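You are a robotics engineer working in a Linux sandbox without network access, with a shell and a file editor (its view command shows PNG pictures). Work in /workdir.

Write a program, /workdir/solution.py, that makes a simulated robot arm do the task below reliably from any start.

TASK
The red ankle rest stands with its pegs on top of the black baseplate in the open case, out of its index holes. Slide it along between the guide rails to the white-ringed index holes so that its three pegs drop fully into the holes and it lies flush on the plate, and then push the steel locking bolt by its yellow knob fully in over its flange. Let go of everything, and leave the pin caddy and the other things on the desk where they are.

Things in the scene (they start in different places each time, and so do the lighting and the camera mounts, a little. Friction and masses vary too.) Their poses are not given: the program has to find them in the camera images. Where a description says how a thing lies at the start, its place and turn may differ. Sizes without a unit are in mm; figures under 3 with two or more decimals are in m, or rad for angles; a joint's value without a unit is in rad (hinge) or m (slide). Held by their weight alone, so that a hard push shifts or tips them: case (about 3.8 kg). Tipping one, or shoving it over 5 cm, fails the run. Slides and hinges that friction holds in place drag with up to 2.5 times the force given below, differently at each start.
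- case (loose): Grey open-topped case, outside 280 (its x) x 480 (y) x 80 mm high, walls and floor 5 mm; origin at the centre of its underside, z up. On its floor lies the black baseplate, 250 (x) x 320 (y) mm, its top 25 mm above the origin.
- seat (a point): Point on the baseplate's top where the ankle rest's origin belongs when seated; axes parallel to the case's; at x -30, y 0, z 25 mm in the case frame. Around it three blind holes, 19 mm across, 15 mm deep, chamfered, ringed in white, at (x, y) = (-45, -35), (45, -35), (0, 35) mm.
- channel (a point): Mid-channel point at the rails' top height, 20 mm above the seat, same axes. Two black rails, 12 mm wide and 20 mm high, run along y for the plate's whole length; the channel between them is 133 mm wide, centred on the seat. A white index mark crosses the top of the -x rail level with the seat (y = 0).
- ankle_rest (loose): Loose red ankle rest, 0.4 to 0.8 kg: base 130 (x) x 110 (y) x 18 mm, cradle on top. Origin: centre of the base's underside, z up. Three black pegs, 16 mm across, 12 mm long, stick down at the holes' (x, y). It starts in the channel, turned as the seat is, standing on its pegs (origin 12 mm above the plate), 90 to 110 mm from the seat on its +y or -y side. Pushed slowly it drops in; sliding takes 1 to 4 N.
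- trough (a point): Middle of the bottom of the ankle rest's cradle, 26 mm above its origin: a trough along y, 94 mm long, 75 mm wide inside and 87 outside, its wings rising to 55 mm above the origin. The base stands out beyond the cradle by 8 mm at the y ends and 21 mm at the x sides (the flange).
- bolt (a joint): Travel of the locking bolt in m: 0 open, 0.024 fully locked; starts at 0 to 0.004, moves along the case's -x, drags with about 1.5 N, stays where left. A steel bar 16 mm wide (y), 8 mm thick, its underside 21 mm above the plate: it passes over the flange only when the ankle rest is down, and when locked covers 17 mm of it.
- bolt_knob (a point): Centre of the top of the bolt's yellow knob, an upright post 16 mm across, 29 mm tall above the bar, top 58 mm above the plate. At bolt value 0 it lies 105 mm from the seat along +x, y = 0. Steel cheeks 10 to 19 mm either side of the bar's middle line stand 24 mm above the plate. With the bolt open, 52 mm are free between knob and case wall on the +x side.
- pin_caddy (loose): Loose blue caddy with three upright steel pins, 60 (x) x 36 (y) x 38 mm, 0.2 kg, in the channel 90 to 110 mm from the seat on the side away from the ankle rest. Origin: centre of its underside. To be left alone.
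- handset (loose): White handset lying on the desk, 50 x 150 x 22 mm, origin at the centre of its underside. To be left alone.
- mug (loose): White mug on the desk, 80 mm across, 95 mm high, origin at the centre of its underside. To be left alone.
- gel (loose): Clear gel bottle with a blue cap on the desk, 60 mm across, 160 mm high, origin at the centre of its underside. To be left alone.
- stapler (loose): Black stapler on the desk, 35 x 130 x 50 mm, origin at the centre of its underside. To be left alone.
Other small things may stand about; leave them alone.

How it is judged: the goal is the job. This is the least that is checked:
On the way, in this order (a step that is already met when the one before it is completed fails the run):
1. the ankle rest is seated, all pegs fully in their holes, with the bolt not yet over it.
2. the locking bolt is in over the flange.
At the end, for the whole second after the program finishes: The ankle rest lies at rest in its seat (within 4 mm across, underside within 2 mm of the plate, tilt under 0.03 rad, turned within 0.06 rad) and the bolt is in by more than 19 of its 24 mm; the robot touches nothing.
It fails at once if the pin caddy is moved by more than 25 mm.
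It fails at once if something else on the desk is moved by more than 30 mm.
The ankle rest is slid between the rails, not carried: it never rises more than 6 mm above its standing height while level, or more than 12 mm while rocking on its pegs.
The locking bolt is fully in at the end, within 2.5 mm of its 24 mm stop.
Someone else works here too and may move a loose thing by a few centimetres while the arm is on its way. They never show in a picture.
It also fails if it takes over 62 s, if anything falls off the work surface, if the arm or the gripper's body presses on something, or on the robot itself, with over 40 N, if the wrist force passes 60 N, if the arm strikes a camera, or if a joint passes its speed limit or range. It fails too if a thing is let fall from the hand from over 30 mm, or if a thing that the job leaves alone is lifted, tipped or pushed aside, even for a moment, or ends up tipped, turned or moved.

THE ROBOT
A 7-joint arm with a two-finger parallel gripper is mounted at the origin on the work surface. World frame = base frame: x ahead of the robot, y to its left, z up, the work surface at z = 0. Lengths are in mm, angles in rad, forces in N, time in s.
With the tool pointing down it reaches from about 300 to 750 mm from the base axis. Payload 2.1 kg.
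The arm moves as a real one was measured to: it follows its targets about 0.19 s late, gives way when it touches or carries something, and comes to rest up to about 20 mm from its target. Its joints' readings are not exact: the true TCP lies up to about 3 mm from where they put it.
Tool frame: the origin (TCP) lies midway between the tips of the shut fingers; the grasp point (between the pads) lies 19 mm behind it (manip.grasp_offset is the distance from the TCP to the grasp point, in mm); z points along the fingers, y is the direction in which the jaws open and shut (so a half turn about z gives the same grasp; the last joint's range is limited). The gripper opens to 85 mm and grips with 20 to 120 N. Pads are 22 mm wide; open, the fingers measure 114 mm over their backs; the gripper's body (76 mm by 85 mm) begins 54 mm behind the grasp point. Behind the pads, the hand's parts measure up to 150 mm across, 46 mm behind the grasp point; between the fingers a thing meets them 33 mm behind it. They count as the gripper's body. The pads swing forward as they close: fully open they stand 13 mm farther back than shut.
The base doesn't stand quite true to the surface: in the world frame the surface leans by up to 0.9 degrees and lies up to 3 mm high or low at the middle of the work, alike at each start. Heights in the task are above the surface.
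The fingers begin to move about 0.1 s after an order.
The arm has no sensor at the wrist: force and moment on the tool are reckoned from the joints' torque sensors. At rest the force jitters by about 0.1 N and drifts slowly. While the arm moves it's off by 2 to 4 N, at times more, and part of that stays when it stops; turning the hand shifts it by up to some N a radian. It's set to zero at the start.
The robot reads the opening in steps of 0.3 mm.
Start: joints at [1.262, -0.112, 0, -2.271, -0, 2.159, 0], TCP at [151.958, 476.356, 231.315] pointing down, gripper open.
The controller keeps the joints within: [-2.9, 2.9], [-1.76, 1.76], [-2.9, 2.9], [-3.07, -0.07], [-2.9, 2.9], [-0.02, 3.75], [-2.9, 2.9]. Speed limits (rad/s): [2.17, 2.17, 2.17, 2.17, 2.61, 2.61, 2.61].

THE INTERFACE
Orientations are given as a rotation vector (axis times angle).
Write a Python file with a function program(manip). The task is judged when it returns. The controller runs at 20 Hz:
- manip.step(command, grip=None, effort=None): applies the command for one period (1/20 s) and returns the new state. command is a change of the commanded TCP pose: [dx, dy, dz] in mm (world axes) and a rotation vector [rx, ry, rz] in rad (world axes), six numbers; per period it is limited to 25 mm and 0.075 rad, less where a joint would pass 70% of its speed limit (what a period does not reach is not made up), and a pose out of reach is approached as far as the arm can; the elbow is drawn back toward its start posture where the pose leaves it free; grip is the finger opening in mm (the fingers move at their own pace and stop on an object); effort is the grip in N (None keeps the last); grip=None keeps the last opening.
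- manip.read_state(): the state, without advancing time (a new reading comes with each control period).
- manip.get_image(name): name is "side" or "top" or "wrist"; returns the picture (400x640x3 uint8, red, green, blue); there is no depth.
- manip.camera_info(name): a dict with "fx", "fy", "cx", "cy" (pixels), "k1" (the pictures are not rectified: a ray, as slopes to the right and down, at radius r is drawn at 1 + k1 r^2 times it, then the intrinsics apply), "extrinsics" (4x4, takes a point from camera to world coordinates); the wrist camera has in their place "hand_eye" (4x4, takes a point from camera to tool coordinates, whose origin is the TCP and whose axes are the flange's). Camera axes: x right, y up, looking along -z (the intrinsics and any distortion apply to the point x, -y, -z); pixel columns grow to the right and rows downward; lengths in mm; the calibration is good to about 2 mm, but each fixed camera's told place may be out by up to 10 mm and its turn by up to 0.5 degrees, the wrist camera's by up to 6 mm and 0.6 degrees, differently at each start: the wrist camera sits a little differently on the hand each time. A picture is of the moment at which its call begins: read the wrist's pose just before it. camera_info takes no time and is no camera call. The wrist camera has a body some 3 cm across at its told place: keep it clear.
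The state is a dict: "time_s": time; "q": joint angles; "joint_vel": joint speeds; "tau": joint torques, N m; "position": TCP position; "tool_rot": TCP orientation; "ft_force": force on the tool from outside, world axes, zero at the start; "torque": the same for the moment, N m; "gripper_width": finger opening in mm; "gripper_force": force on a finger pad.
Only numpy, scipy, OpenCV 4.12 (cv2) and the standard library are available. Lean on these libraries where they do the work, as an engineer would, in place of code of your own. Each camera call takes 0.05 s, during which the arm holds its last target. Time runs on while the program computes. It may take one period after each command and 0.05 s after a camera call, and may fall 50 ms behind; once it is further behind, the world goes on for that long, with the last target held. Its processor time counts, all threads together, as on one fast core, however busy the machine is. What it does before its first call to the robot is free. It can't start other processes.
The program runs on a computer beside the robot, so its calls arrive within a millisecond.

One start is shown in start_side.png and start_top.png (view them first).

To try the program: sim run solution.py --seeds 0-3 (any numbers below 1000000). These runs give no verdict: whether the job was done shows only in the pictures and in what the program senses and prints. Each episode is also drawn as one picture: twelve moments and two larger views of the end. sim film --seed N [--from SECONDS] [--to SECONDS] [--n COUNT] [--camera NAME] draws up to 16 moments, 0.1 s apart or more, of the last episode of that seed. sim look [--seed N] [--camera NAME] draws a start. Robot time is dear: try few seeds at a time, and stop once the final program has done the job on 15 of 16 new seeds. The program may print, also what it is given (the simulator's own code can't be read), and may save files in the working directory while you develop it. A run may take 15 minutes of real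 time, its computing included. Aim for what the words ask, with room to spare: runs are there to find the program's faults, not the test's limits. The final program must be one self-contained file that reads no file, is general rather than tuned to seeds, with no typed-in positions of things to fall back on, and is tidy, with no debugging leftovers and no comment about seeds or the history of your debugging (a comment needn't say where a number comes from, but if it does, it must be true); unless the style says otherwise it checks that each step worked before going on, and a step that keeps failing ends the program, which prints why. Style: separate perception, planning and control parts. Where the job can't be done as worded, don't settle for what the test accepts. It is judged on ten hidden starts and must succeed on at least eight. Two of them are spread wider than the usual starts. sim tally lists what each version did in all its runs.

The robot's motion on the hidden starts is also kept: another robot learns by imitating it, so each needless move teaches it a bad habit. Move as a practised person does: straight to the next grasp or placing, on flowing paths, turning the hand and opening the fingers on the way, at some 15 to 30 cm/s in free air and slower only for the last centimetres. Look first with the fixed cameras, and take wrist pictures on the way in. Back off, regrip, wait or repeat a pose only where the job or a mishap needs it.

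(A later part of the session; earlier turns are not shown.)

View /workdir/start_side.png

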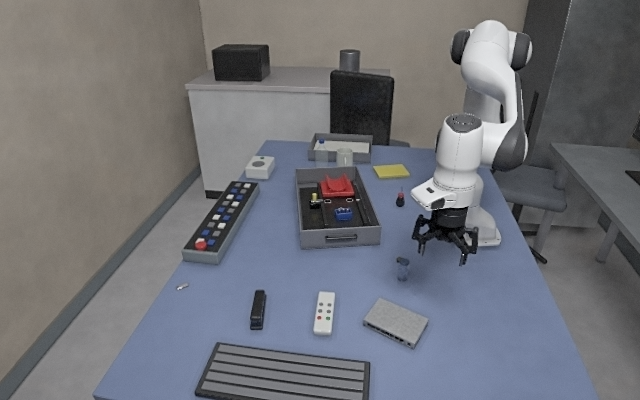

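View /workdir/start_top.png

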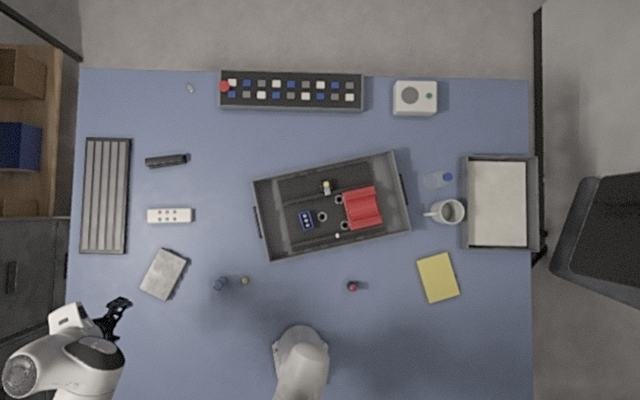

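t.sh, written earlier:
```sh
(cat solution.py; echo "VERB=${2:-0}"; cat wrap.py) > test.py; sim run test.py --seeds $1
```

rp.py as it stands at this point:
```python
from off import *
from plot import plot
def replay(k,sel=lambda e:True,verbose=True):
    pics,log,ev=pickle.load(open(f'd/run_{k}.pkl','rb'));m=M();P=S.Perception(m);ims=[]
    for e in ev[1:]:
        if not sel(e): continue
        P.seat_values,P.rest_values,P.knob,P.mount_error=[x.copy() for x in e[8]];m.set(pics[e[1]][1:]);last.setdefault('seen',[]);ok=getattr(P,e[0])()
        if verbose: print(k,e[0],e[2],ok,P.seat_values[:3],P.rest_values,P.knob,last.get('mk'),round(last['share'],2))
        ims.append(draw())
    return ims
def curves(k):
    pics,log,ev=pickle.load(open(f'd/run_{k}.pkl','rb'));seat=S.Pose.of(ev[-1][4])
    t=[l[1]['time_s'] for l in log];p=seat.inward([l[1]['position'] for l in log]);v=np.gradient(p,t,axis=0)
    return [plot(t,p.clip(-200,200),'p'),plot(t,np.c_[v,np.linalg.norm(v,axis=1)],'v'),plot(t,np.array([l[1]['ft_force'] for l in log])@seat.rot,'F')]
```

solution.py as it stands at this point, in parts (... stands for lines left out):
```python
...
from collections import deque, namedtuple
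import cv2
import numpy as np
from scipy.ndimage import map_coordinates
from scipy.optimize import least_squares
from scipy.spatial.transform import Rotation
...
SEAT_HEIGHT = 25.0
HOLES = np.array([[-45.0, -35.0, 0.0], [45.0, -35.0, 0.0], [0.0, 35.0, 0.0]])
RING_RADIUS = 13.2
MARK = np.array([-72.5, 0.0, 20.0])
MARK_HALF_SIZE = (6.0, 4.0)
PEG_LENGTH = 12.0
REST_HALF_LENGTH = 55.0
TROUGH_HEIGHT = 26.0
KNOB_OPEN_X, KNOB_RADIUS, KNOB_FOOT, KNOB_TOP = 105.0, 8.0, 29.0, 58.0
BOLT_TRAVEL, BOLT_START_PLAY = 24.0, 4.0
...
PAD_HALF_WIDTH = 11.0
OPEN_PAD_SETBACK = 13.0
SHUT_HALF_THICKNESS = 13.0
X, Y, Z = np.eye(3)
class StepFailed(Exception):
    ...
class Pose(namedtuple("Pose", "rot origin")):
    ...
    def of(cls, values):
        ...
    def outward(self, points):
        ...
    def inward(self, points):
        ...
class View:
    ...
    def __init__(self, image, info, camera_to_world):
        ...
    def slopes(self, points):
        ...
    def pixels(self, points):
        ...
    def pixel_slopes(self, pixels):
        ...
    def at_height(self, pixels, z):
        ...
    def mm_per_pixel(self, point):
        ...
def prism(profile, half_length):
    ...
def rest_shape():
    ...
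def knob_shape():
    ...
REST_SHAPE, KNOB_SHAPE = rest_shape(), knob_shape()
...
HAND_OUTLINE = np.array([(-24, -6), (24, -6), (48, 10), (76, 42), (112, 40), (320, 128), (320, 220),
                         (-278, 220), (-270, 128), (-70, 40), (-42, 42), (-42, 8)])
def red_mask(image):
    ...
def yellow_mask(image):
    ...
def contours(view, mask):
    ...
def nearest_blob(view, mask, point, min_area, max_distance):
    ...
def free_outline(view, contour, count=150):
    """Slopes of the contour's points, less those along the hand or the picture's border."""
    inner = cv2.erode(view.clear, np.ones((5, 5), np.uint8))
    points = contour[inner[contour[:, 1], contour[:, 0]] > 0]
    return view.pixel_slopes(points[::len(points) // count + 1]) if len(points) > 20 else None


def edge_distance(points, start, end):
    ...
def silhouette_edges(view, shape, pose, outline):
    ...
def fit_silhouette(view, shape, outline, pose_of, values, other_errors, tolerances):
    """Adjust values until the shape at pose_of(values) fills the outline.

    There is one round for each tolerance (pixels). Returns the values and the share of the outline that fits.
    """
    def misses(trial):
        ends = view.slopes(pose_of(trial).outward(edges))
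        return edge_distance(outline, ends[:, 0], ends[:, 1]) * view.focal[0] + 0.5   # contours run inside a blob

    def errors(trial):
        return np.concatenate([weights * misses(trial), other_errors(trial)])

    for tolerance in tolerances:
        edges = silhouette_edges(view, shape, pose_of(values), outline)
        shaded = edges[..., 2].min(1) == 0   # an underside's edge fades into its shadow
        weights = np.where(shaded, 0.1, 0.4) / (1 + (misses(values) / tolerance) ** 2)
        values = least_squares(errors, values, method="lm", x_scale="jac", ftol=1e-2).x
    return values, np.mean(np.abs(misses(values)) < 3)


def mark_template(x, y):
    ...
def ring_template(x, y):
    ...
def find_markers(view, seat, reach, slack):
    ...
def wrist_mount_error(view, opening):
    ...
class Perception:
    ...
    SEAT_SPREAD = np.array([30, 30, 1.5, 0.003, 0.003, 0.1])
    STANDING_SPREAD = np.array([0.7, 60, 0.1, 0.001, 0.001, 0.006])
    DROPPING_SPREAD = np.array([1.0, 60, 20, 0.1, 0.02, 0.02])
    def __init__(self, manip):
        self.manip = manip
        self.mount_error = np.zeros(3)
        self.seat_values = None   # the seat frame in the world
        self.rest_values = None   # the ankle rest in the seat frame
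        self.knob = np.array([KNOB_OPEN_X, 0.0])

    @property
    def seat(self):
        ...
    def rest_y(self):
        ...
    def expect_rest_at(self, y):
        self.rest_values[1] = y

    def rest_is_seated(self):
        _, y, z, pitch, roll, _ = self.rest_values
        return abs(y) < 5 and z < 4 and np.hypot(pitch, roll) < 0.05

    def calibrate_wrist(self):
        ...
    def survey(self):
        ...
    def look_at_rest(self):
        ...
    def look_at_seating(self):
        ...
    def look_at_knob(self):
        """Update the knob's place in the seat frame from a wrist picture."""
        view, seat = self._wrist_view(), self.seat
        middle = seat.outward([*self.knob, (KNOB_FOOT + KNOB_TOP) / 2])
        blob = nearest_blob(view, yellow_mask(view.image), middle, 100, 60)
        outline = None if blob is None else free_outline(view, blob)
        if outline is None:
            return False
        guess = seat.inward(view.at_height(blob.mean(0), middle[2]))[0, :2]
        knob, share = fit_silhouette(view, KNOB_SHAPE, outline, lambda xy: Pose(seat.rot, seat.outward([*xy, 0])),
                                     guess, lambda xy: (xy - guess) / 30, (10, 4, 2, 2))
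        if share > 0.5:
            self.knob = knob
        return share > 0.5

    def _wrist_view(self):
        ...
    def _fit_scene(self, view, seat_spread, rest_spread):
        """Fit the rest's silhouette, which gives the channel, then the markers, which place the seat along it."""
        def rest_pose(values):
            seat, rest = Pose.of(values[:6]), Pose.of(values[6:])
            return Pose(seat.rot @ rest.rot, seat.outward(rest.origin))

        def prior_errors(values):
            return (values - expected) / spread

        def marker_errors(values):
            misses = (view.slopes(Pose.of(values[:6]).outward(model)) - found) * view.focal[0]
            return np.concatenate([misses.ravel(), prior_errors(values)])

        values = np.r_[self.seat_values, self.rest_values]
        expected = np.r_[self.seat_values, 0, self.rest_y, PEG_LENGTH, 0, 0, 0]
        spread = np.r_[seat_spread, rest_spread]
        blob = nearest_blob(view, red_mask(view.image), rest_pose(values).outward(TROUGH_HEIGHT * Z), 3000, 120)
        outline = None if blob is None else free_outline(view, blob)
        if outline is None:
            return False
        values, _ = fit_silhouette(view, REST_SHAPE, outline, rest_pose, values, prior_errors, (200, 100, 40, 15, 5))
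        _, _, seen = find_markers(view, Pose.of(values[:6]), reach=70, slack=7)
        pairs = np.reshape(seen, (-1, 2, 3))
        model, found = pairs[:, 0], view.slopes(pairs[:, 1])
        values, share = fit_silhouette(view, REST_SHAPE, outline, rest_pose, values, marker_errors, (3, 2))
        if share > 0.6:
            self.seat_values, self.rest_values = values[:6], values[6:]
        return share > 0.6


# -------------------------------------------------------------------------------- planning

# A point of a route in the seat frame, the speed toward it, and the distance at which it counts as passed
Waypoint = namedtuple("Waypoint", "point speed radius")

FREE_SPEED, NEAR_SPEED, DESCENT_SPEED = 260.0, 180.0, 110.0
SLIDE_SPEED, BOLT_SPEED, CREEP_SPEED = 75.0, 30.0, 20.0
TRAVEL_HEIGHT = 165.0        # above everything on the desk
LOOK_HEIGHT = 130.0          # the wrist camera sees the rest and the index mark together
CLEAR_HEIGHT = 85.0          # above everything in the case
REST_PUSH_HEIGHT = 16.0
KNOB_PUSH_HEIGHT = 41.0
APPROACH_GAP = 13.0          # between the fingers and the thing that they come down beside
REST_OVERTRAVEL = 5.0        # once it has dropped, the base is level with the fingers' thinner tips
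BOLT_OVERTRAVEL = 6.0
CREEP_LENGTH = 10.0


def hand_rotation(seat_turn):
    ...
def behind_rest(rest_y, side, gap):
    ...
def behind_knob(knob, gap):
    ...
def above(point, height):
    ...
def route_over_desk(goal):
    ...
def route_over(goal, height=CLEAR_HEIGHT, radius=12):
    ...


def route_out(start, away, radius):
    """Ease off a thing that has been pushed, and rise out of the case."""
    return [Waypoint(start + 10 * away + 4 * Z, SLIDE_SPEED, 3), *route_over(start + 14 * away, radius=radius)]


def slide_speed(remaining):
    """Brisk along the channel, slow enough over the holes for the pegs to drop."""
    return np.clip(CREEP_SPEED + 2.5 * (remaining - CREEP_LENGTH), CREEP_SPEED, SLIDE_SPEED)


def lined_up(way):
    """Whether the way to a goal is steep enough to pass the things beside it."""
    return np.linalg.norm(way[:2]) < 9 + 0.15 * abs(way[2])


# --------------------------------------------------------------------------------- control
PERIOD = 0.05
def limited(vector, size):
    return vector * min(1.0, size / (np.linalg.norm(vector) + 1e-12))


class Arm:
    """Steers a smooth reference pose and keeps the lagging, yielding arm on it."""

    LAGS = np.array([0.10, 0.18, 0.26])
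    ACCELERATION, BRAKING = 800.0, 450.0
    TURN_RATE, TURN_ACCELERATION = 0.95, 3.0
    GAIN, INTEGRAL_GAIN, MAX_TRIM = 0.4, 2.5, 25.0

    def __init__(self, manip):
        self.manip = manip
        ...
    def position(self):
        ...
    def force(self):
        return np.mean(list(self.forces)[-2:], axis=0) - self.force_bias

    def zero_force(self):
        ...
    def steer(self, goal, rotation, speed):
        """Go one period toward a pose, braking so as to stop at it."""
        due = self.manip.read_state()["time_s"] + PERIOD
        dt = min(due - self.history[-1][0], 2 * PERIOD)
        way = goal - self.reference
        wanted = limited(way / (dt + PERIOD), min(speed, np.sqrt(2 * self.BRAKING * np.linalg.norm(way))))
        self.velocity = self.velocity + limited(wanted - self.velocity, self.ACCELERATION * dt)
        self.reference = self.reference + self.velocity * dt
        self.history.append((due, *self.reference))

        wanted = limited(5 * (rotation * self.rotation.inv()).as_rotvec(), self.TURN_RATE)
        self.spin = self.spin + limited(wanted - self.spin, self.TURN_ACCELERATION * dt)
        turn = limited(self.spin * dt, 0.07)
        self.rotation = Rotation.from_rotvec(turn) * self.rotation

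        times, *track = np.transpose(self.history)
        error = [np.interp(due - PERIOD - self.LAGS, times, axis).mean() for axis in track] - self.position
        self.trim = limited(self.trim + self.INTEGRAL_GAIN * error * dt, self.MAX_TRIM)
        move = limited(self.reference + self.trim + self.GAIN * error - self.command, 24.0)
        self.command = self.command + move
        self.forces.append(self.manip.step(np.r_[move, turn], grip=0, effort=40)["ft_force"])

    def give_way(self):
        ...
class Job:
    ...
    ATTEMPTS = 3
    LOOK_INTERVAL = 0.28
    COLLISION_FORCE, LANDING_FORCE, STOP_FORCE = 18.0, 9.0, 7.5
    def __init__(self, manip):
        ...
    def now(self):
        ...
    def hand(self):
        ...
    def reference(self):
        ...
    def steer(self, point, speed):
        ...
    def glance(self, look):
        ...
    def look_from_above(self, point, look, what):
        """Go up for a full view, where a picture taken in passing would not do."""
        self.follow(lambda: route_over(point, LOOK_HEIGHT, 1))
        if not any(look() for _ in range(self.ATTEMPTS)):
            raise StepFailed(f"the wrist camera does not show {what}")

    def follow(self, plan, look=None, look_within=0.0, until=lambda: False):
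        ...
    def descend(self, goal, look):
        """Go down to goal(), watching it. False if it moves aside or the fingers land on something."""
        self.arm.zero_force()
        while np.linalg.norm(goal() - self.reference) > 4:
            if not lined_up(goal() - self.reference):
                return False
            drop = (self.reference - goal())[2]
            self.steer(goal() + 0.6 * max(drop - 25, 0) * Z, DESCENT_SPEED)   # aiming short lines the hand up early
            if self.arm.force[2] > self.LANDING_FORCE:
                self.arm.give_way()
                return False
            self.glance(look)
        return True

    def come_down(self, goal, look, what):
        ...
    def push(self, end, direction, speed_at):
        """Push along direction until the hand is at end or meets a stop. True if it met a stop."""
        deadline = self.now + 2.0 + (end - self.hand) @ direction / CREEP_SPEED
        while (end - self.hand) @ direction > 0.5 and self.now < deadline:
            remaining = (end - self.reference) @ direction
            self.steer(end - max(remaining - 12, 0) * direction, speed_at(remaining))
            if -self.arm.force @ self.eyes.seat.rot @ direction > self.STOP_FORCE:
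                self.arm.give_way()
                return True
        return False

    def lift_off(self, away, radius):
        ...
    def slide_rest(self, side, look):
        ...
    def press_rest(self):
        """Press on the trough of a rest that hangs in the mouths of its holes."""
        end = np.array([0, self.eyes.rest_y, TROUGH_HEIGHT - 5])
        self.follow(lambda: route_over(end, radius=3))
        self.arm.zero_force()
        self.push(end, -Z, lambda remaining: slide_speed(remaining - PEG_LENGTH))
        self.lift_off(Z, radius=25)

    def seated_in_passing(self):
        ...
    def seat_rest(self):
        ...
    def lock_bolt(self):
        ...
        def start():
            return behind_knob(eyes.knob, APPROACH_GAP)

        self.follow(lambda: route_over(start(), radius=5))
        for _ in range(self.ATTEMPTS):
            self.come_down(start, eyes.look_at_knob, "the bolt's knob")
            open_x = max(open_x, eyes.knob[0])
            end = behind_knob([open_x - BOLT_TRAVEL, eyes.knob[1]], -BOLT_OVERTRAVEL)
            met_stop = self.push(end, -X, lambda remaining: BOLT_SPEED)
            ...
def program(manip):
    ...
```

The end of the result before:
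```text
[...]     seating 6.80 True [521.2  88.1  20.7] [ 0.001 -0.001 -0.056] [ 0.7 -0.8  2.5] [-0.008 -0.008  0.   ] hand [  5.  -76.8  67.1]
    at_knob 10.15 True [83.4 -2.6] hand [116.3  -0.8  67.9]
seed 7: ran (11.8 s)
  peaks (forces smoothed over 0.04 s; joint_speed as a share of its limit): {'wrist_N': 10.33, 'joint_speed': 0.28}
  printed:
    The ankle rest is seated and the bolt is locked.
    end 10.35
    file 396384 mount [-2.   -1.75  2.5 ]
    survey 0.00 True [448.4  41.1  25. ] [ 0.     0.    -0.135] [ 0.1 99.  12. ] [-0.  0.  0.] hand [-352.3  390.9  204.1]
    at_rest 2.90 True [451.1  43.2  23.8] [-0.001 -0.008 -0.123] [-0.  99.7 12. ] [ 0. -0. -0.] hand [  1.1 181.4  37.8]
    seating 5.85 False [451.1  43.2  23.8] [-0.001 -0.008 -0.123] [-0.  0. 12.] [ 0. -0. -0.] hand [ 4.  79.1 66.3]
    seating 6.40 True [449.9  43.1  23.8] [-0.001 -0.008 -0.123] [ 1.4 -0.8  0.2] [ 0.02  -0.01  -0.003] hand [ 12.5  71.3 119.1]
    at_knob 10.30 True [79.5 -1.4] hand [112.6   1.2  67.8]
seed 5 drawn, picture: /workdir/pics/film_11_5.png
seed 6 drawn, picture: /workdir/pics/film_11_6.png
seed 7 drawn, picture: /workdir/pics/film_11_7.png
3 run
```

```bash
cd /workdir; python3 -c "
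from rp import *
ims=[]
for k in (412583,437942,396384): ims+=replay(k,lambda e:'seating' in e[0] or e[2]>9)
ims+=replay(437942,lambda e:3<e[2]<3.7)
sheet(ims,'d/m.png');cv2.imwrite('d/p.png',np.vstack(curves(412583)+curves(396384)))"
```

View /workdir/d/m.png

View /workdir/d/p.png

View /workdir/pics/film_11_5.png

```text
412583 look_at_seating 6.65 True [491.988 132.483  21.793] [-0.914 -0.757  3.11  -0.037  0.006  0.005] [105.   0.] (0.63, 1) 0.64
412583 look_at_knob 9.9 True [491.988 132.483  21.793] [-0.914 -0.757  3.11  -0.037  0.006  0.005] [82.527 -0.296] (0.63, 1) 0.86
437942 look_at_seating 6.8 True [521.202  88.064  20.711] [ 0.747 -0.758  2.521 -0.008 -0.008  0.   ] [105.   0.] (0.86, 1) 0.77
437942 look_at_knob 10.15 True [521.202  88.064  20.711] [ 0.747 -0.758  2.521 -0.008 -0.008  0.   ] [83.382 -2.597] (0.86, 1) 1.0
396384 look_at_seating 5.85 False [451.069  43.247  23.763] [-0.001  0.    11.998  0.    -0.    -0.   ] [105.   0.] (1.04, 1) 0.54
396384 look_at_seating 6.4 True [449.928  43.057  23.763] [ 1.389 -0.835  0.194  0.02  -0.01  -0.003] [105.   0.] (1.01, 1) 1.0
396384 look_at_knob 10.3 True [449.928  43.057  23.763] [ 1.389 -0.835  0.194  0.02  -0.01  -0.003] [79.51  -1.443] (1.01, 1) 0.83
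437942 look_at_rest 3.3 True [520.703  85.805  21.497] [ -0.    -97.572  11.998  -0.     -0.      0.   ] [105.   0.] (0.17, 0) 0.85
437942 look_at_rest 3.6 True [521.183  86.313  20.711] [  0.    -96.3    11.997  -0.      0.     -0.   ] [105.   0.] (0.12, 0) 0.81
```

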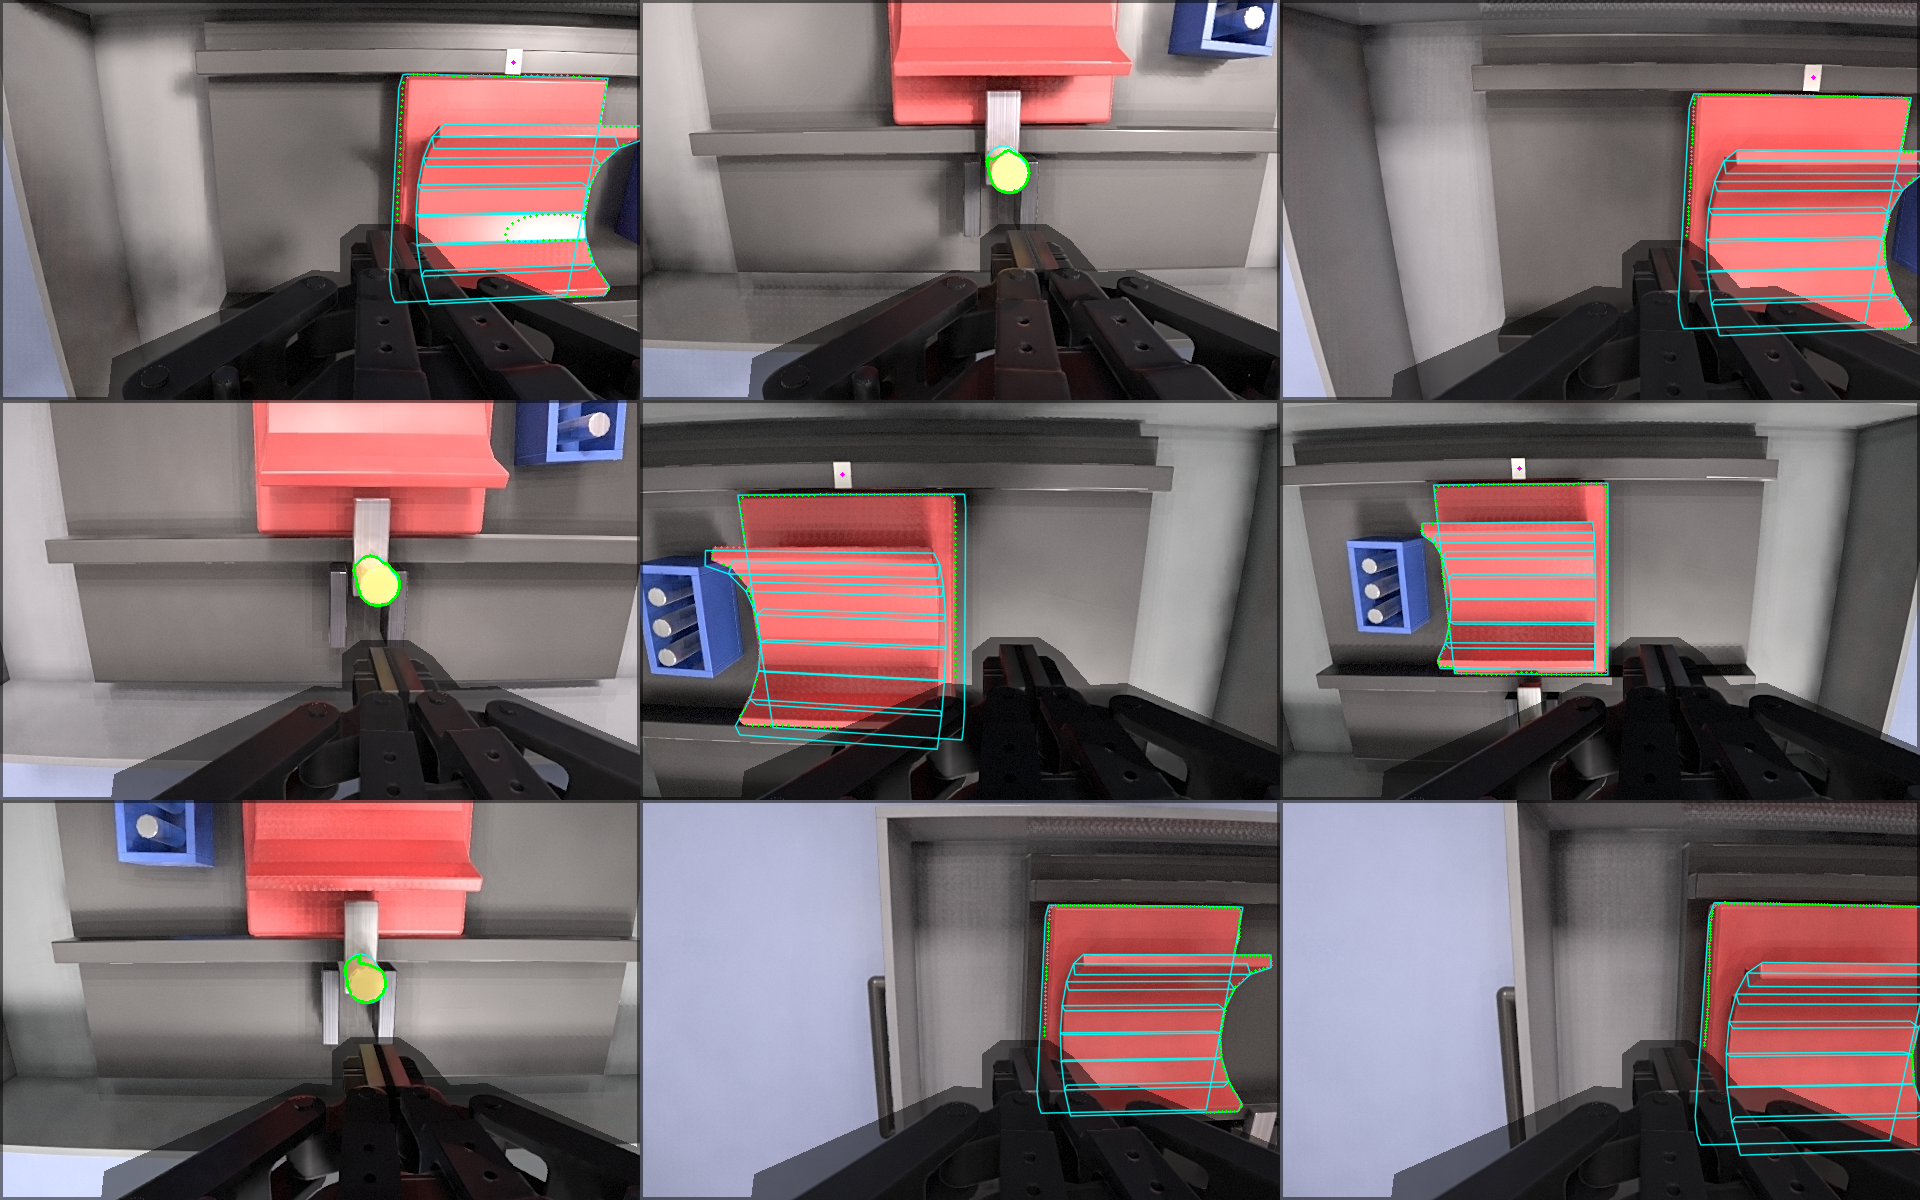

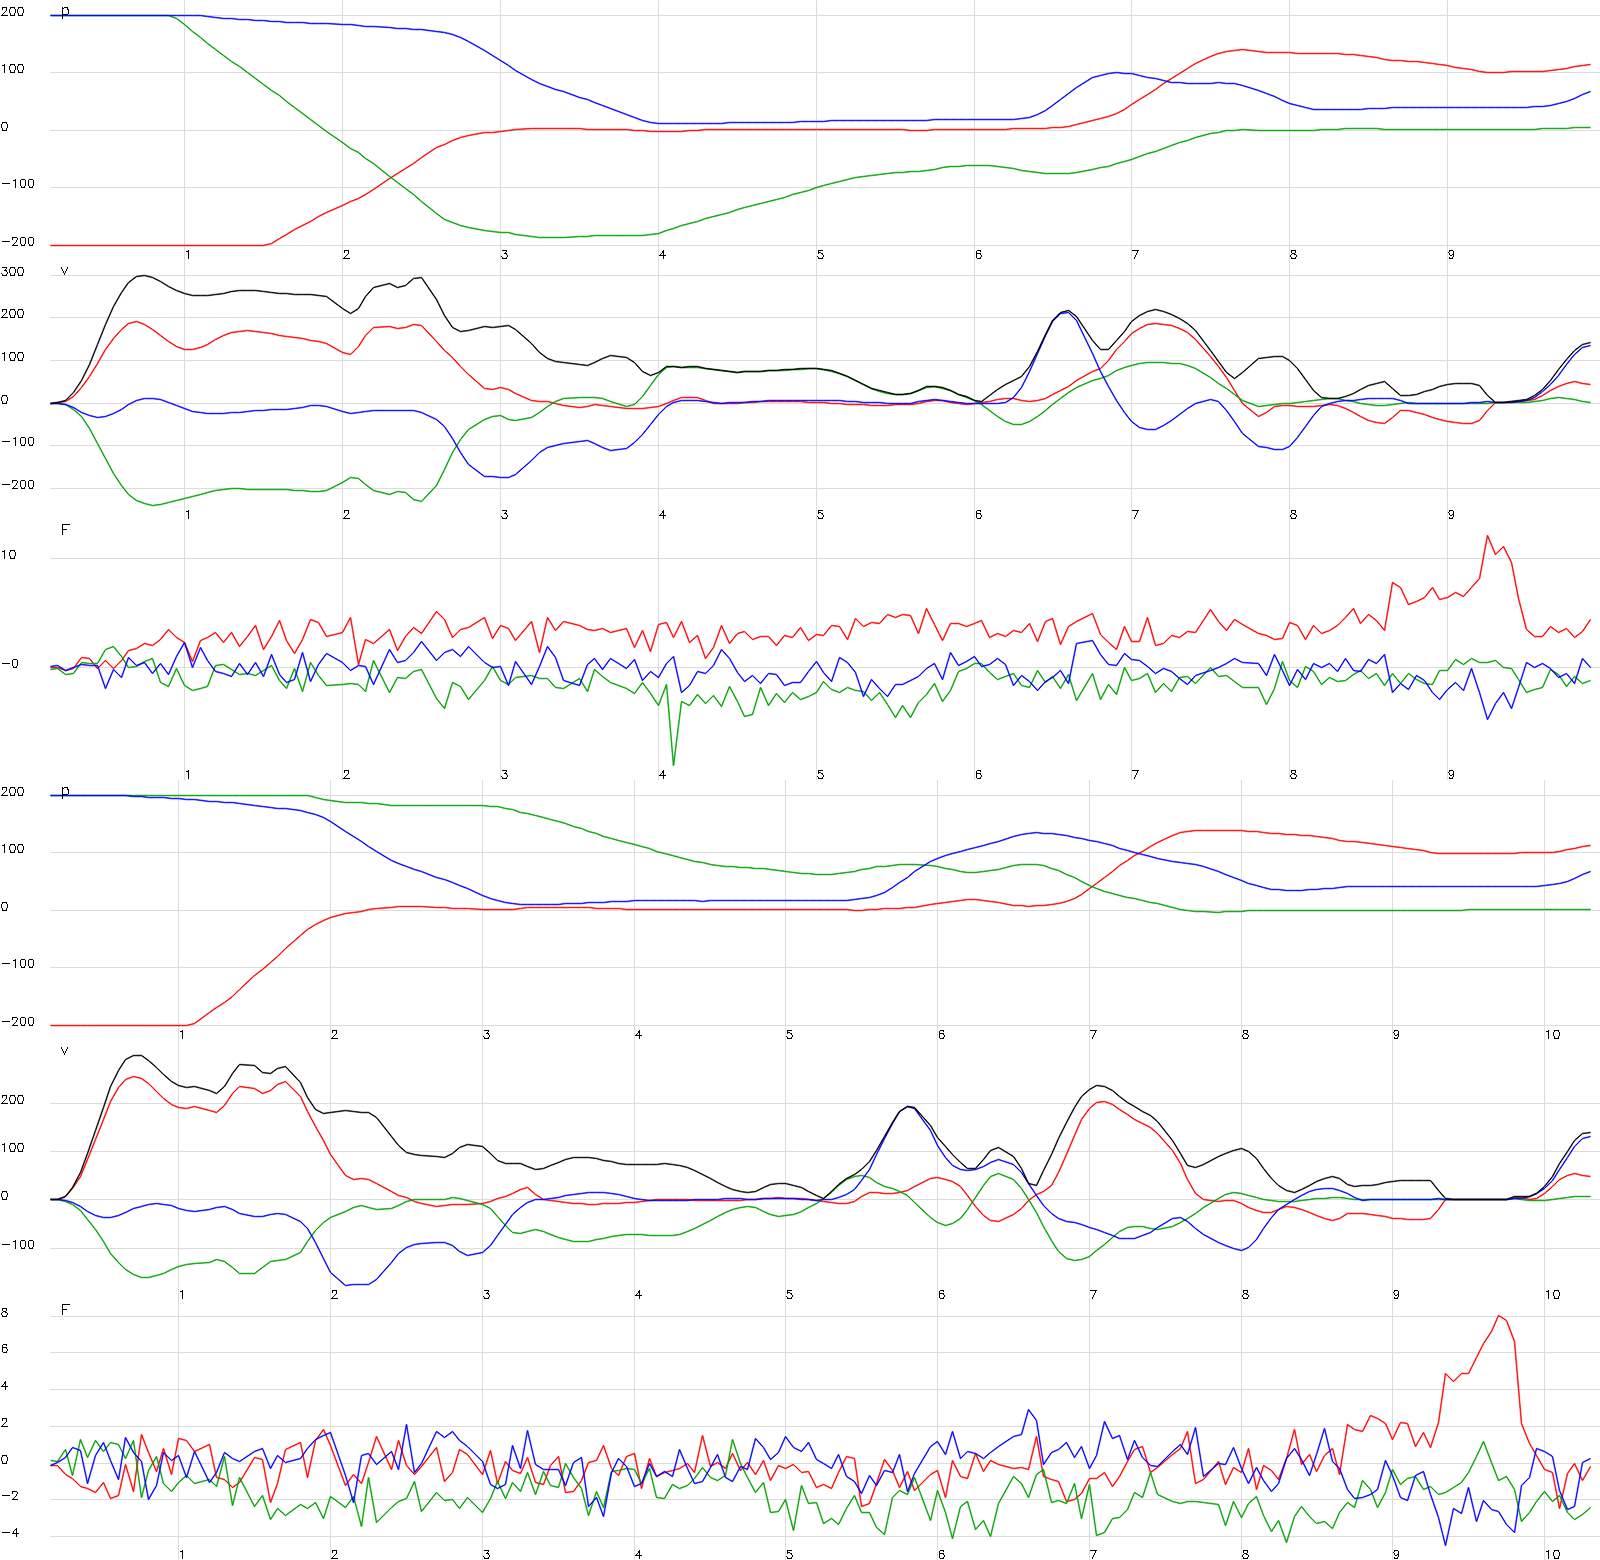

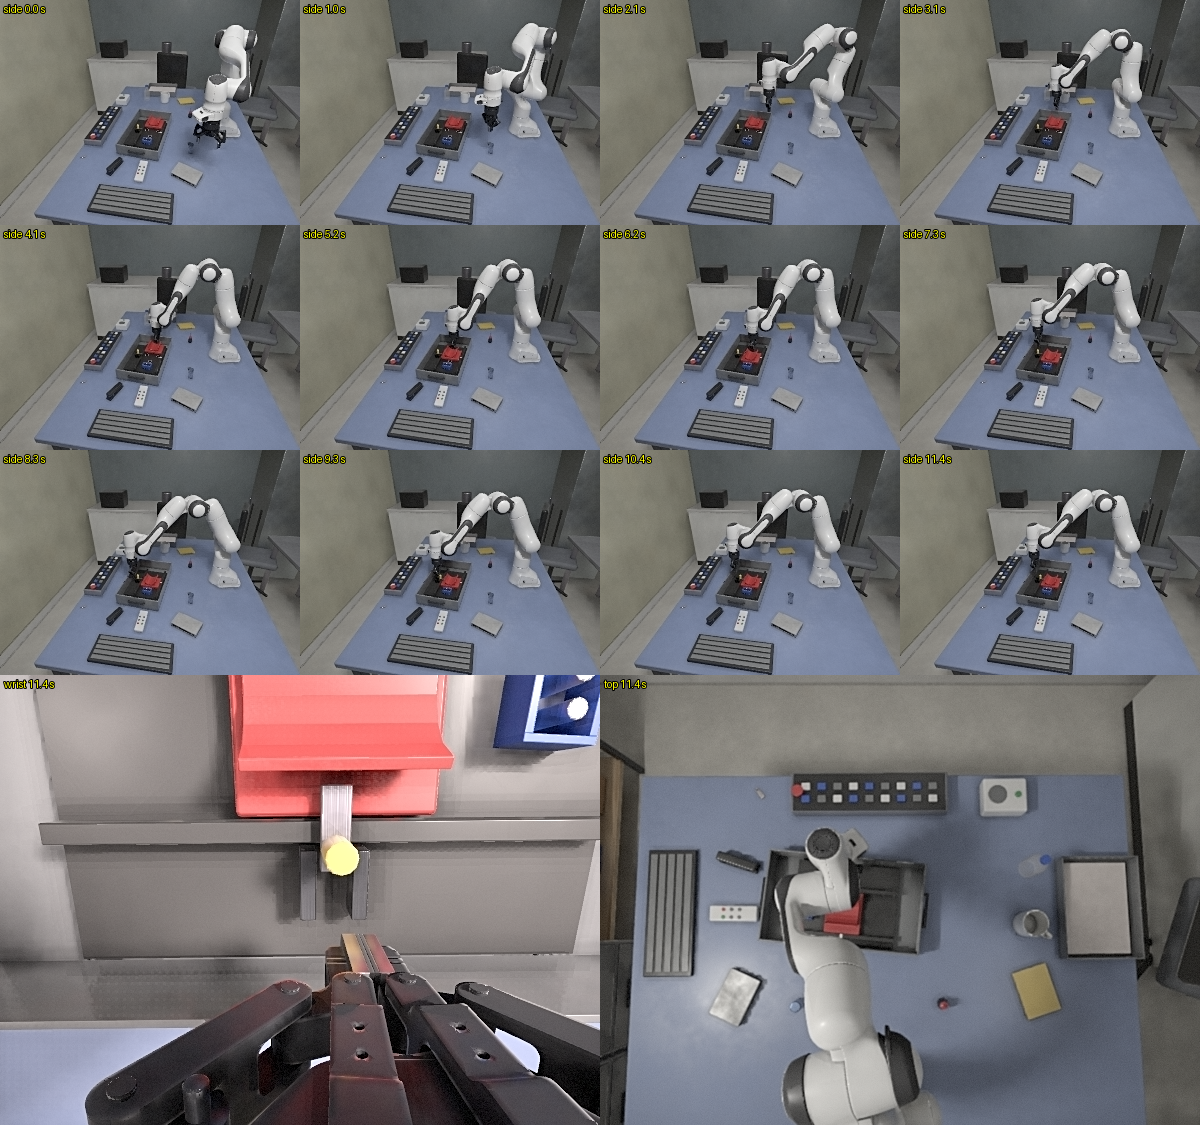

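```bash
cd /workdir; python3 - <<'E'
s=open('solution.py').read()
def rep(a,b):
    global s
    assert a in s,a
    s=s.replace(a,b)
rep('''less those along the hand or the picture's border."""
    inner = cv2.erode(view.clear, np.ones((5, 5), np.uint8))''','''less those along the hand, a patch of glare or the picture's border."""
    inner = cv2.erode(view.clear & (view.image[..., 2] < 225), np.ones((5, 5), np.uint8))''')
rep("np.where(shaded, 0.1, 0.4)","np.where(shaded & (tolerance < 10), 0.02, 0.4)")
rep('method="lm", x_scale="jac", ftol=1e-2).x','x_scale="jac", ftol=1e-2, max_nfev=3).x')
rep("np.mean(np.abs(misses(values)) < 3)","np.mean(np.abs(misses(values)) < np.where(shaded, 15, 3))")
rep('''        self.rest_values[1] = y
''','''        self.rest_values[1:3] = y, PEG_LENGTH / 2
''')
a=s.index("def slide_speed");b=s.index("def lined_up")
s=s[:a]+'''def slide_speed(gone, remaining):
    """Gentle until the rest is met, brisk along the channel, slow enough over the holes for the pegs to drop."""
    return min(TOUCH_SPEED + 4.0 * max(gone - APPROACH_GAP, 0), SLIDE_SPEED,
               CREEP_SPEED + 2.5 * max(remaining - CREEP_LENGTH, 0))


def touch_speed(gone, remaining):
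    return TOUCH_SPEED


'''+s[b:]
rep("SLIDE_SPEED, BOLT_SPEED,","SLIDE_SPEED, TOUCH_SPEED,")
rep("lambda remaining: BOLT_SPEED","touch_speed")
rep("lambda remaining: slide_speed(remaining - PEG_LENGTH)","touch_speed")
rep("""        deadline = self.now + 2.0 + (end - self.hand) @ direction / CREEP_SPEED
""","""        length = (end - self.reference) @ direction
        deadline = self.now + 2.0 + length / CREEP_SPEED
""")
rep("speed_at(remaining)","speed_at(length - remaining, remaining)")
rep("np.mean(list(self.forces)[-2:], axis=0)","np.median(list(self.forces)[-3:], axis=0)")
rep("    LAGS = np.array([0.10, 0.18, 0.26])\n","    LAG = (0.18, 0.17, 0.22)   # along x, y and z\n    LAG_SPREAD = np.array([-0.08, 0.0, 0.08])\n")
rep("""        error = [np.interp(due - PERIOD - self.LAGS, times, axis).mean() for axis in track] - self.position
""","""        expected = [np.interp(due - PERIOD - lag + self.LAG_SPREAD, times, axis).mean()
                    for axis, lag in zip(track, self.LAG)]
        error = expected - self.position
""")
rep("KNOB_PUSH_HEIGHT = 41.0","KNOB_PUSH_HEIGHT = 42.0")
rep("z < 4 and np.hypot(pitch, roll) < 0.05","z < 4.5 and np.hypot(pitch, roll) < 0.06")
open('solution.py','w').write(s)
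E
cat >> rp.py <<'E'
def chain(k,shift=None,after=0,vb=True):
    pics,log,ev=pickle.load(open(f'd/run_{k}.pkl','rb'));m=M();P=S.Perception(m);P.mount_error=ev[1][8][3];out=[]
    for i,e in enumerate(ev):
        m.set(pics[e[1]][1:])
        if 'seating' in e[0] and 'seating' not in ev[i-1][0]: out=np.r_[P.seat_values[[0,1,2,5]],P.rest_y];P.expect_rest_at(e[8][1][1])
        t=time.process_time();ok=getattr(P,e[0])()
        if i==after and shift is not None: P.seat_values[[0,1,5]]+=shift[:3];P.rest_values[1]+=shift[3]
        if vb and 'knob' not in e[0]: print(k,e[0],e[2],ok,P.seat_values[:3],P.rest_values,last.get('mk'),round(last['share'],2),round(time.process_time()-t,3))
    return out
E
python3 -c "
from rp import *
rng=np.random.default_rng(0)
for k in (412583,437942,396384):
    b=chain(k)
    for after in (0,3):
      for j in range(4):
        a=rng.uniform(0,6.3);sh=np.array([45*np.cos(a),45*np.sin(a),rng.uniform(-.15,.15),0]) if j<3 else np.array([0,0,0,30.]);print('   ',after,sh,chain(k,sh,after,False)-b)
"
```

```text
412583 survey 0.0 True [492.598 132.373  25.   ] [  -0.006 -102.072   12.       0.      -0.      -0.   ] (2.7, 3) 1.0 0.133
412583 look_at_rest 1.9 True [492.318 132.025  24.647] [  -0.    -103.697   11.998    0.      -0.       0.   ] (0.12, 0) 1.0 0.044
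412583 look_at_rest 2.2 True [492.741 129.606  24.593] [  -0.188 -101.554   11.999    0.      -0.       0.001] (0.92, 1) 1.0 0.042
412583 look_at_rest 2.5 True [492.557 130.234  22.449] [  -0.001 -102.941   11.991   -0.      -0.      -0.   ] (2.15, 2) 1.0 0.044
412583 look_at_rest 2.8 True [491.967 131.58   21.786] [  -0.022 -104.045   11.997   -0.      -0.       0.   ] (2.13, 2) 1.0 0.051
412583 look_at_rest 3.1 True [491.953 131.831  21.792] [  -0.    -103.048   12.      -0.      -0.      -0.   ] (0.16, 0) 1.0 0.053
412583 look_at_rest 3.4 True [491.707 131.824  22.165] [  -0.    -102.57    12.002    0.       0.       0.   ] (0.08, 0) 0.96 0.055
412583 look_at_rest 3.7 True [491.816 132.433  22.166] [   0.    -100.097   12.      -0.      -0.       0.   ] (0.03, 0) 0.94 0.048
412583 look_at_seating 6.65 True [491.801 132.358  22.165] [-0.76  -0.337  2.378 -0.012  0.004  0.011] (0.69, 1) 0.99 0.052
    0 [-28.974 -34.432  -0.069   0.   ] [-0.039 -0.467  0.084 -0.     0.517]
    0 [43.509 11.487 -0.145  0.   ] [ 0.014  0.017  0.06  -0.     0.035]
    0 [ 17.987 -41.249   0.124   0.   ] [-0.021 -0.181  0.1    0.     0.16 ]
    0 [ 0.  0.  0. 30.] [-0.002 -0.016  0.001  0.     0.016]
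    3 [ -5.233 -44.695   0.013   0.   ] [-0.006 -0.049  0.019  0.     0.045]
    3 [ 41.583 -17.201   0.095   0.   ] [-0.047 -0.489  0.048 -0.     0.542]
    3 [44.993  0.776  0.107  0.   ] [ 0.011  0.035  0.048 -0.     0.014]
    3 [ 0.  0.  0. 30.] [-0.001 -0.006  0.001 -0.     0.006]
437942 survey 0.0 True [519.137  83.335  25.   ] [  0.034 -98.158  12.001   0.      0.     -0.   ] (2.51, 2) 1.0 0.108
437942 look_at_rest 2.1 True [522.954  82.74   25.33 ] [ -0.525 -95.325  11.996  -0.     -0.      0.004] (1.0, 1) 1.0 0.053
437942 look_at_rest 2.4 True [522.261  83.276  24.698] [ -0.223 -96.498  11.996  -0.     -0.      0.002] (0.94, 1) 1.0 0.043
437942 look_at_rest 2.7 True [521.376  84.258  23.212] [ -0.002 -98.055  11.993  -0.     -0.      0.   ] (2.03, 2) 1.0 0.046
437942 look_at_rest 3.0 True [520.831  85.325  22.148] [ -0.067 -98.707  11.993  -0.     -0.      0.001] (2.02, 2) 1.0 0.05
437942 look_at_rest 3.3 True [520.65   85.726  21.6  ] [ -0.    -97.579  11.998  -0.     -0.      0.   ] (0.17, 0) 1.0 0.048
437942 look_at_rest 3.6 True [521.053  85.982  21.41 ] [  0.    -96.623  11.999  -0.     -0.     -0.   ] (0.13, 0) 1.0 0.05
437942 look_at_rest 3.9 True [520.873  86.618  21.41 ] [ -0.    -94.124  12.     -0.     -0.      0.   ] (0.11, 0) 1.0 0.046
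437942 look_at_seating 6.8 True [521.096  86.869  21.41 ] [ 0.785  0.413  1.833 -0.007 -0.008  0.001] (0.85, 1) 1.0 0.048
    0 [ -5.189 -44.7    -0.097   0.   ] [-0.003 -0.121  0.021  0.     0.121]
    0 [ 29.863 -33.663   0.012   0.   ] [-0.021 -0.414 -0.003 -0.     0.417]
    0 [-14.044  42.752  -0.023   0.   ] [-0.018 -0.412 -0.007  0.     0.431]
    0 [ 0.  0.  0. 30.] [ 0.     0.004  0.    -0.    -0.004]
    3 [31.897 31.743  0.051  0.   ] [-0.006 -0.06  -0.056 -0.     0.067]
    3 [-26.696 -36.226   0.035   0.   ] [-0.004 -0.057  0.014  0.     0.054]
    3 [-33.7    29.822   0.149   0.   ] [-0.025 -0.429  0.005  0.     0.428]
    3 [ 0.  0.  0. 30.] [-0.001 -0.015  0.     0.     0.015]
396384 survey 0.0 True [448.327  41.092  25.   ] [ 0.07  98.965 12.    -0.     0.     0.   ] (2.75, 3) 1.0 0.113
396384 look_at_rest 1.1 True [454.774  40.974  25.021] [  0.003 102.008  12.      0.     -0.      0.   ] (0.18, 0) 1.0 0.04
396384 look_at_rest 1.4 True [453.395  41.788  24.602] [  0.197 100.533  12.     -0.     -0.      0.001] (0.99, 1) 1.0 0.047
396384 look_at_rest 1.7 True [453.091  42.017  24.339] [ 0.183 99.785 11.996  0.    -0.    -0.   ] (2.9, 3) 1.0 0.049
396384 look_at_rest 2.0 True [452.054  41.942  24.306] [ 0.069 99.969 11.998  0.    -0.     0.001] (2.87, 3) 1.0 0.043
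396384 look_at_rest 2.3 True [451.713  42.057  23.422] [  0.089 100.02   11.988   0.     -0.      0.   ] (2.72, 3) 1.0 0.043
396384 look_at_rest 2.6 True [451.576  43.01   23.771] [-0.258 99.608 11.995  0.    -0.     0.   ] (1.7, 2) 1.0 0.045
396384 look_at_rest 2.9 True [451.019  43.113  23.718] [-0.    99.811 12.     0.    -0.    -0.   ] (0.23, 0) 1.0 0.043
396384 look_at_seating 5.85 True [449.198  43.044  23.718] [ 1.518 -0.835 -1.611  0.018 -0.004 -0.001] (1.02, 1) 1.0 0.05
396384 look_at_seating 6.4 True [449.881  42.902  23.718] [ 1.378 -0.548  0.444  0.02  -0.008 -0.003] (1.03, 1) 1.0 0.048
    0 [-17.253 -41.561   0.045   0.   ] [-0.011 -0.031 -0.029 -0.     0.048]
    0 [-16.49  -41.87   -0.033   0.   ] [-0.009 -0.07   0.001 -0.     0.07 ]
    0 [29.662 33.841  0.066  0.   ] [-0.009 -0.044 -0.031  0.     0.061]
    0 [ 0.  0.  0. 30.] [-0.001 -0.012 -0.     0.     0.012]
    3 [-16.847  41.727  -0.004   0.   ] [-0.045 -0.192 -0.067 -0.     0.233]
    3 [ 35.007 -28.275   0.13    0.   ] [ 0.002  0.22   0.05  -0.    -0.201]
    3 [-28.411  34.897   0.021   0.   ] [-0.057 -0.338 -0.033 -0.     0.335]
    3 [ 0.  0.  0. 30.] [-0.    -0.003 -0.     0.     0.003]
```

```bash
cd /workdir; python3 - <<'E'
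s=open('solution.py').read()
def rep(a,b):
    global s
    assert a in s,a
    s=s.replace(a,b)
rep("""        self.knob = np.array([KNOB_OPEN_X, 0.0])
""","""        self.knob = np.array([KNOB_OPEN_X, 0.0])
        self.seat_in_doubt = False   # the rest has moved, and no marker shows whether the case went with it
""")
rep("""        if share > 0.6:
""","""        if share > 0.6:
            self.seat_in_doubt = not seen and (self.seat_in_doubt or abs(values[7] - self.rest_y) > 7)
""")
rep("""            self.knob = knob
""","""            self.knob, self.seat_in_doubt = knob, False
""")
rep("if not lined_up(goal() - self.reference):","if self.eyes.seat_in_doubt or not lined_up(goal() - self.reference):")
rep("""        self.follow(lambda: route_over(point, LOOK_HEIGHT, 1))
""","""        route = route_to_view(self.reference, point)
        self.follow(lambda: route)
""")
rep("""def slide_speed""",'''def route_to_view(start, point):
    """Up and out, to where both the point and the middle of the case are in the wrist picture."""
    return route_over(start, max(start[2], CLEAR_HEIGHT), 20) + route_over(point * [1, 0.6, 1], LOOK_HEIGHT, 1)


def slide_speed''')
rep("LOOK_HEIGHT = 130.0          # the wrist camera sees the rest and the index mark together","LOOK_HEIGHT = 120.0          # the wrist camera sees the rest and the index mark together")
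open('solution.py','w').write(s)
E
sh t.sh 10-15 | grep -v drawn
```

```text
seed 10: ran (12.0 s)
  peaks (forces smoothed over 0.04 s; joint_speed as a share of its limit): {'wrist_N': 11.08, 'joint_speed': 0.32}
  printed:
    The ankle rest is seated and the bolt is locked.
    end 10.55
    file 439589 mount [-5.5  -3.75 -2.  ]
    survey 0.00 True [ 461.7 -132.8   25. ] [-0.     0.    -0.168] [ -0.  108.3  12. ] [ 0.  0. -0.] hand [-407.3  548.2  204.1]
    at_rest 3.40 True [ 463.7 -137.3   23.2] [-0.003 -0.005 -0.164] [ -0.  110.9  12. ] [ 0.  0. -0.] hand [  2.1 192.6  44.1]
    seating 7.00 True [ 462.8 -136.2   23.2] [-0.003 -0.005 -0.164] [ 0.8 -0.6 -1.1] [ 0.012 -0.    -0.003] hand [ 6.  76.4 71.7]
    at_knob 10.50 True [78.9 -1.2] hand [115.    0.8  68. ]
seed 11: ran (12.5 s)
  peaks (forces smoothed over 0.04 s; joint_speed as a share of its limit): {'wrist_N': 9.69, 'joint_speed': 0.33}
  printed:
    The ankle rest is seated and the bolt is locked.
    end 11.05
    file 407252 mount [-6.5   1.75 -0.5 ]
    survey 0.00 True [452.  -78.8  25. ] [ 0.    -0.    -0.244] [ -0.1 -92.2  12. ] [-0.    -0.     0.001] hand [-425.4  465.6  204.1]
    at_rest 4.30 True [463.  -77.5  19.3] [ 0.002 -0.001 -0.236] [ -0.  -89.8  12. ] [ 0. -0.  0.] hand [   3.2 -174.3   43.7]
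    seating 7.55 True [464.6 -75.2  19.3] [ 0.002 -0.001 -0.235] [ 0.7 -0.7  3.9] [ 0.004 -0.007  0.004] hand [  3.5 -77.2  71. ]
    at_knob 11.00 True [83.  -2.9] hand [115.   -1.9  68.3]
seed 12: ran (12.0 s)
  peaks (forces smoothed over 0.04 s; joint_speed as a share of its limit): {'wrist_N': 11.81, 'joint_speed': 0.34}
  printed:
    The ankle rest is seated and the bolt is locked.
    end 10.55
    file 420088 mount [-0.25 -0.5   4.5 ]
    survey 0.00 True [554.5 -24.6  25. ] [ 0.    -0.    -0.167] [  0.  105.5  12. ] [ 0. -0.  0.] hand [-480.2  426.7  204.1]
    at_rest 3.40 True [553.2 -33.2  25.3] [-0.001 -0.006 -0.163] [ -0.  109.6  12. ] [ 0. -0. -0.] hand [  3.3 190.3  40.2]
    seating 6.90 True [553.7 -32.1  25.3] [-0.001 -0.006 -0.163] [-0.  -0.3 -1.4] [0.01  0.    0.005] hand [ 4.4 76.6 72.8]
    at_knob 10.50 True [80.1  0.5] hand [112.    2.5  70.1]
seed 13: ran (11.1 s)
  peaks (forces smoothed over 0.04 s; joint_speed as a share of its limit): {'wrist_N': 9.69, 'joint_speed': 0.25}
  printed:
    The ankle rest is seated and the bolt is locked.
    end 9.65
    file 436716 mount [-2.25  3.    4.  ]
    survey 0.00 True [440.1 131.2  25. ] [ 0.   -0.   -0.12] [  0.  111.8  12. ] [ 0. -0.  0.] hand [-327.5  307.5  204.1]
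    at_rest 2.35 True [432.1 123.8  23.9] [ 0.003 -0.001 -0.116] [ -0.2 110.7  12. ] [ 0.     0.    -0.002] hand [  3.1 191.5  69.7]
    seating 6.10 True [431.3 124.   23.9] [ 0.003 -0.001 -0.116] [-0.   0.2 -0.4] [0.016 0.002 0.005] hand [ 8.3 78.1 71.6]
    at_knob 9.60 True [81.1  0.2] hand [114.8   3.3  67.8]
seed 14: ran (12.2 s)
  peaks (forces smoothed over 0.04 s; joint_speed as a share of its limit): {'wrist_N': 8.6, 'joint_speed': 0.29}
  printed:
    The ankle rest is seated and the bolt is locked.
    end 10.75
    file 433131 mount [-4.75  1.25  2.  ]
    survey 0.00 True [497.5  38.7  25. ] [-0.     0.     0.193] [  0.1 -99.9  12. ] [ 0.  0. -0.] hand [-255.6  495.2  204.1]
    at_rest 4.10 True [498.2  28.9  20.8] [-0.    -0.002  0.185] [  0.  -95.6  12. ] [-0.  0. -0.] hand [   2.8 -180.9   45.5]
    seating 7.40 True [497.7  31.4  20.8] [-0.    -0.002  0.185] [1.6 0.  0.9] [-0.007 -0.013 -0.002] hand [  7.3 -77.9  72.7]
    at_knob 10.70 True [83.  -2.2] hand [117.1  -3.4  68. ]
seed 15: ran (17.15 s)
  peaks (forces smoothed over 0.04 s; joint_speed as a share of its limit): {'wrist_N': 16.07, 'joint_speed': 0.35}
  printed:
    The ankle rest is seated and the bolt is locked.
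    end 15.7
    file 412113 mount [-1.25 -5.5   4.5 ]
    survey 0.00 True [448.2  10.   25. ] [ 0.     0.    -0.213] [   0.  -107.7   12. ] [ 0.  0. -0.] hand [-388.2  392.6  204.1]
    at_rest 4.00 True [445.6   1.3  18.7] [ 0.    -0.002 -0.225] [ -0.  -99.1  12. ] [-0. -0. -0.] hand [   5.7 -185.7   48.7]
    seating 7.45 True [447.6   8.2  18.7] [ 0.    -0.002 -0.225] [ 1.5 -1.5  6.4] [-0.028 -0.017  0.002] hand [  2.8 -81.7  71.6]
    seating 8.05 True [446.7   6.1  18.7] [ 0.    -0.002 -0.225] [ 1.5 -0.8  4.8] [-0.019 -0.018 -0.001] hand [ 16.  -42.8 107.3]
    seating 11.50 True [447.4   5.3  18.7] [ 0.    -0.002 -0.225] [1.5 1.4 5.2] [ 0.004 -0.012 -0.   ] hand [ 9.5  2.2 68.2]
    seating 12.25 True [445.2   4.5  18.7] [ 0.    -0.002 -0.225] [1.5 1.4 4.4] [-0.017 -0.013  0.003] hand [ 25.7  -1.6 105.5]
    at_knob 15.65 True [85.1  1.5] hand [116.5   4.7  67.4]
6 run
```

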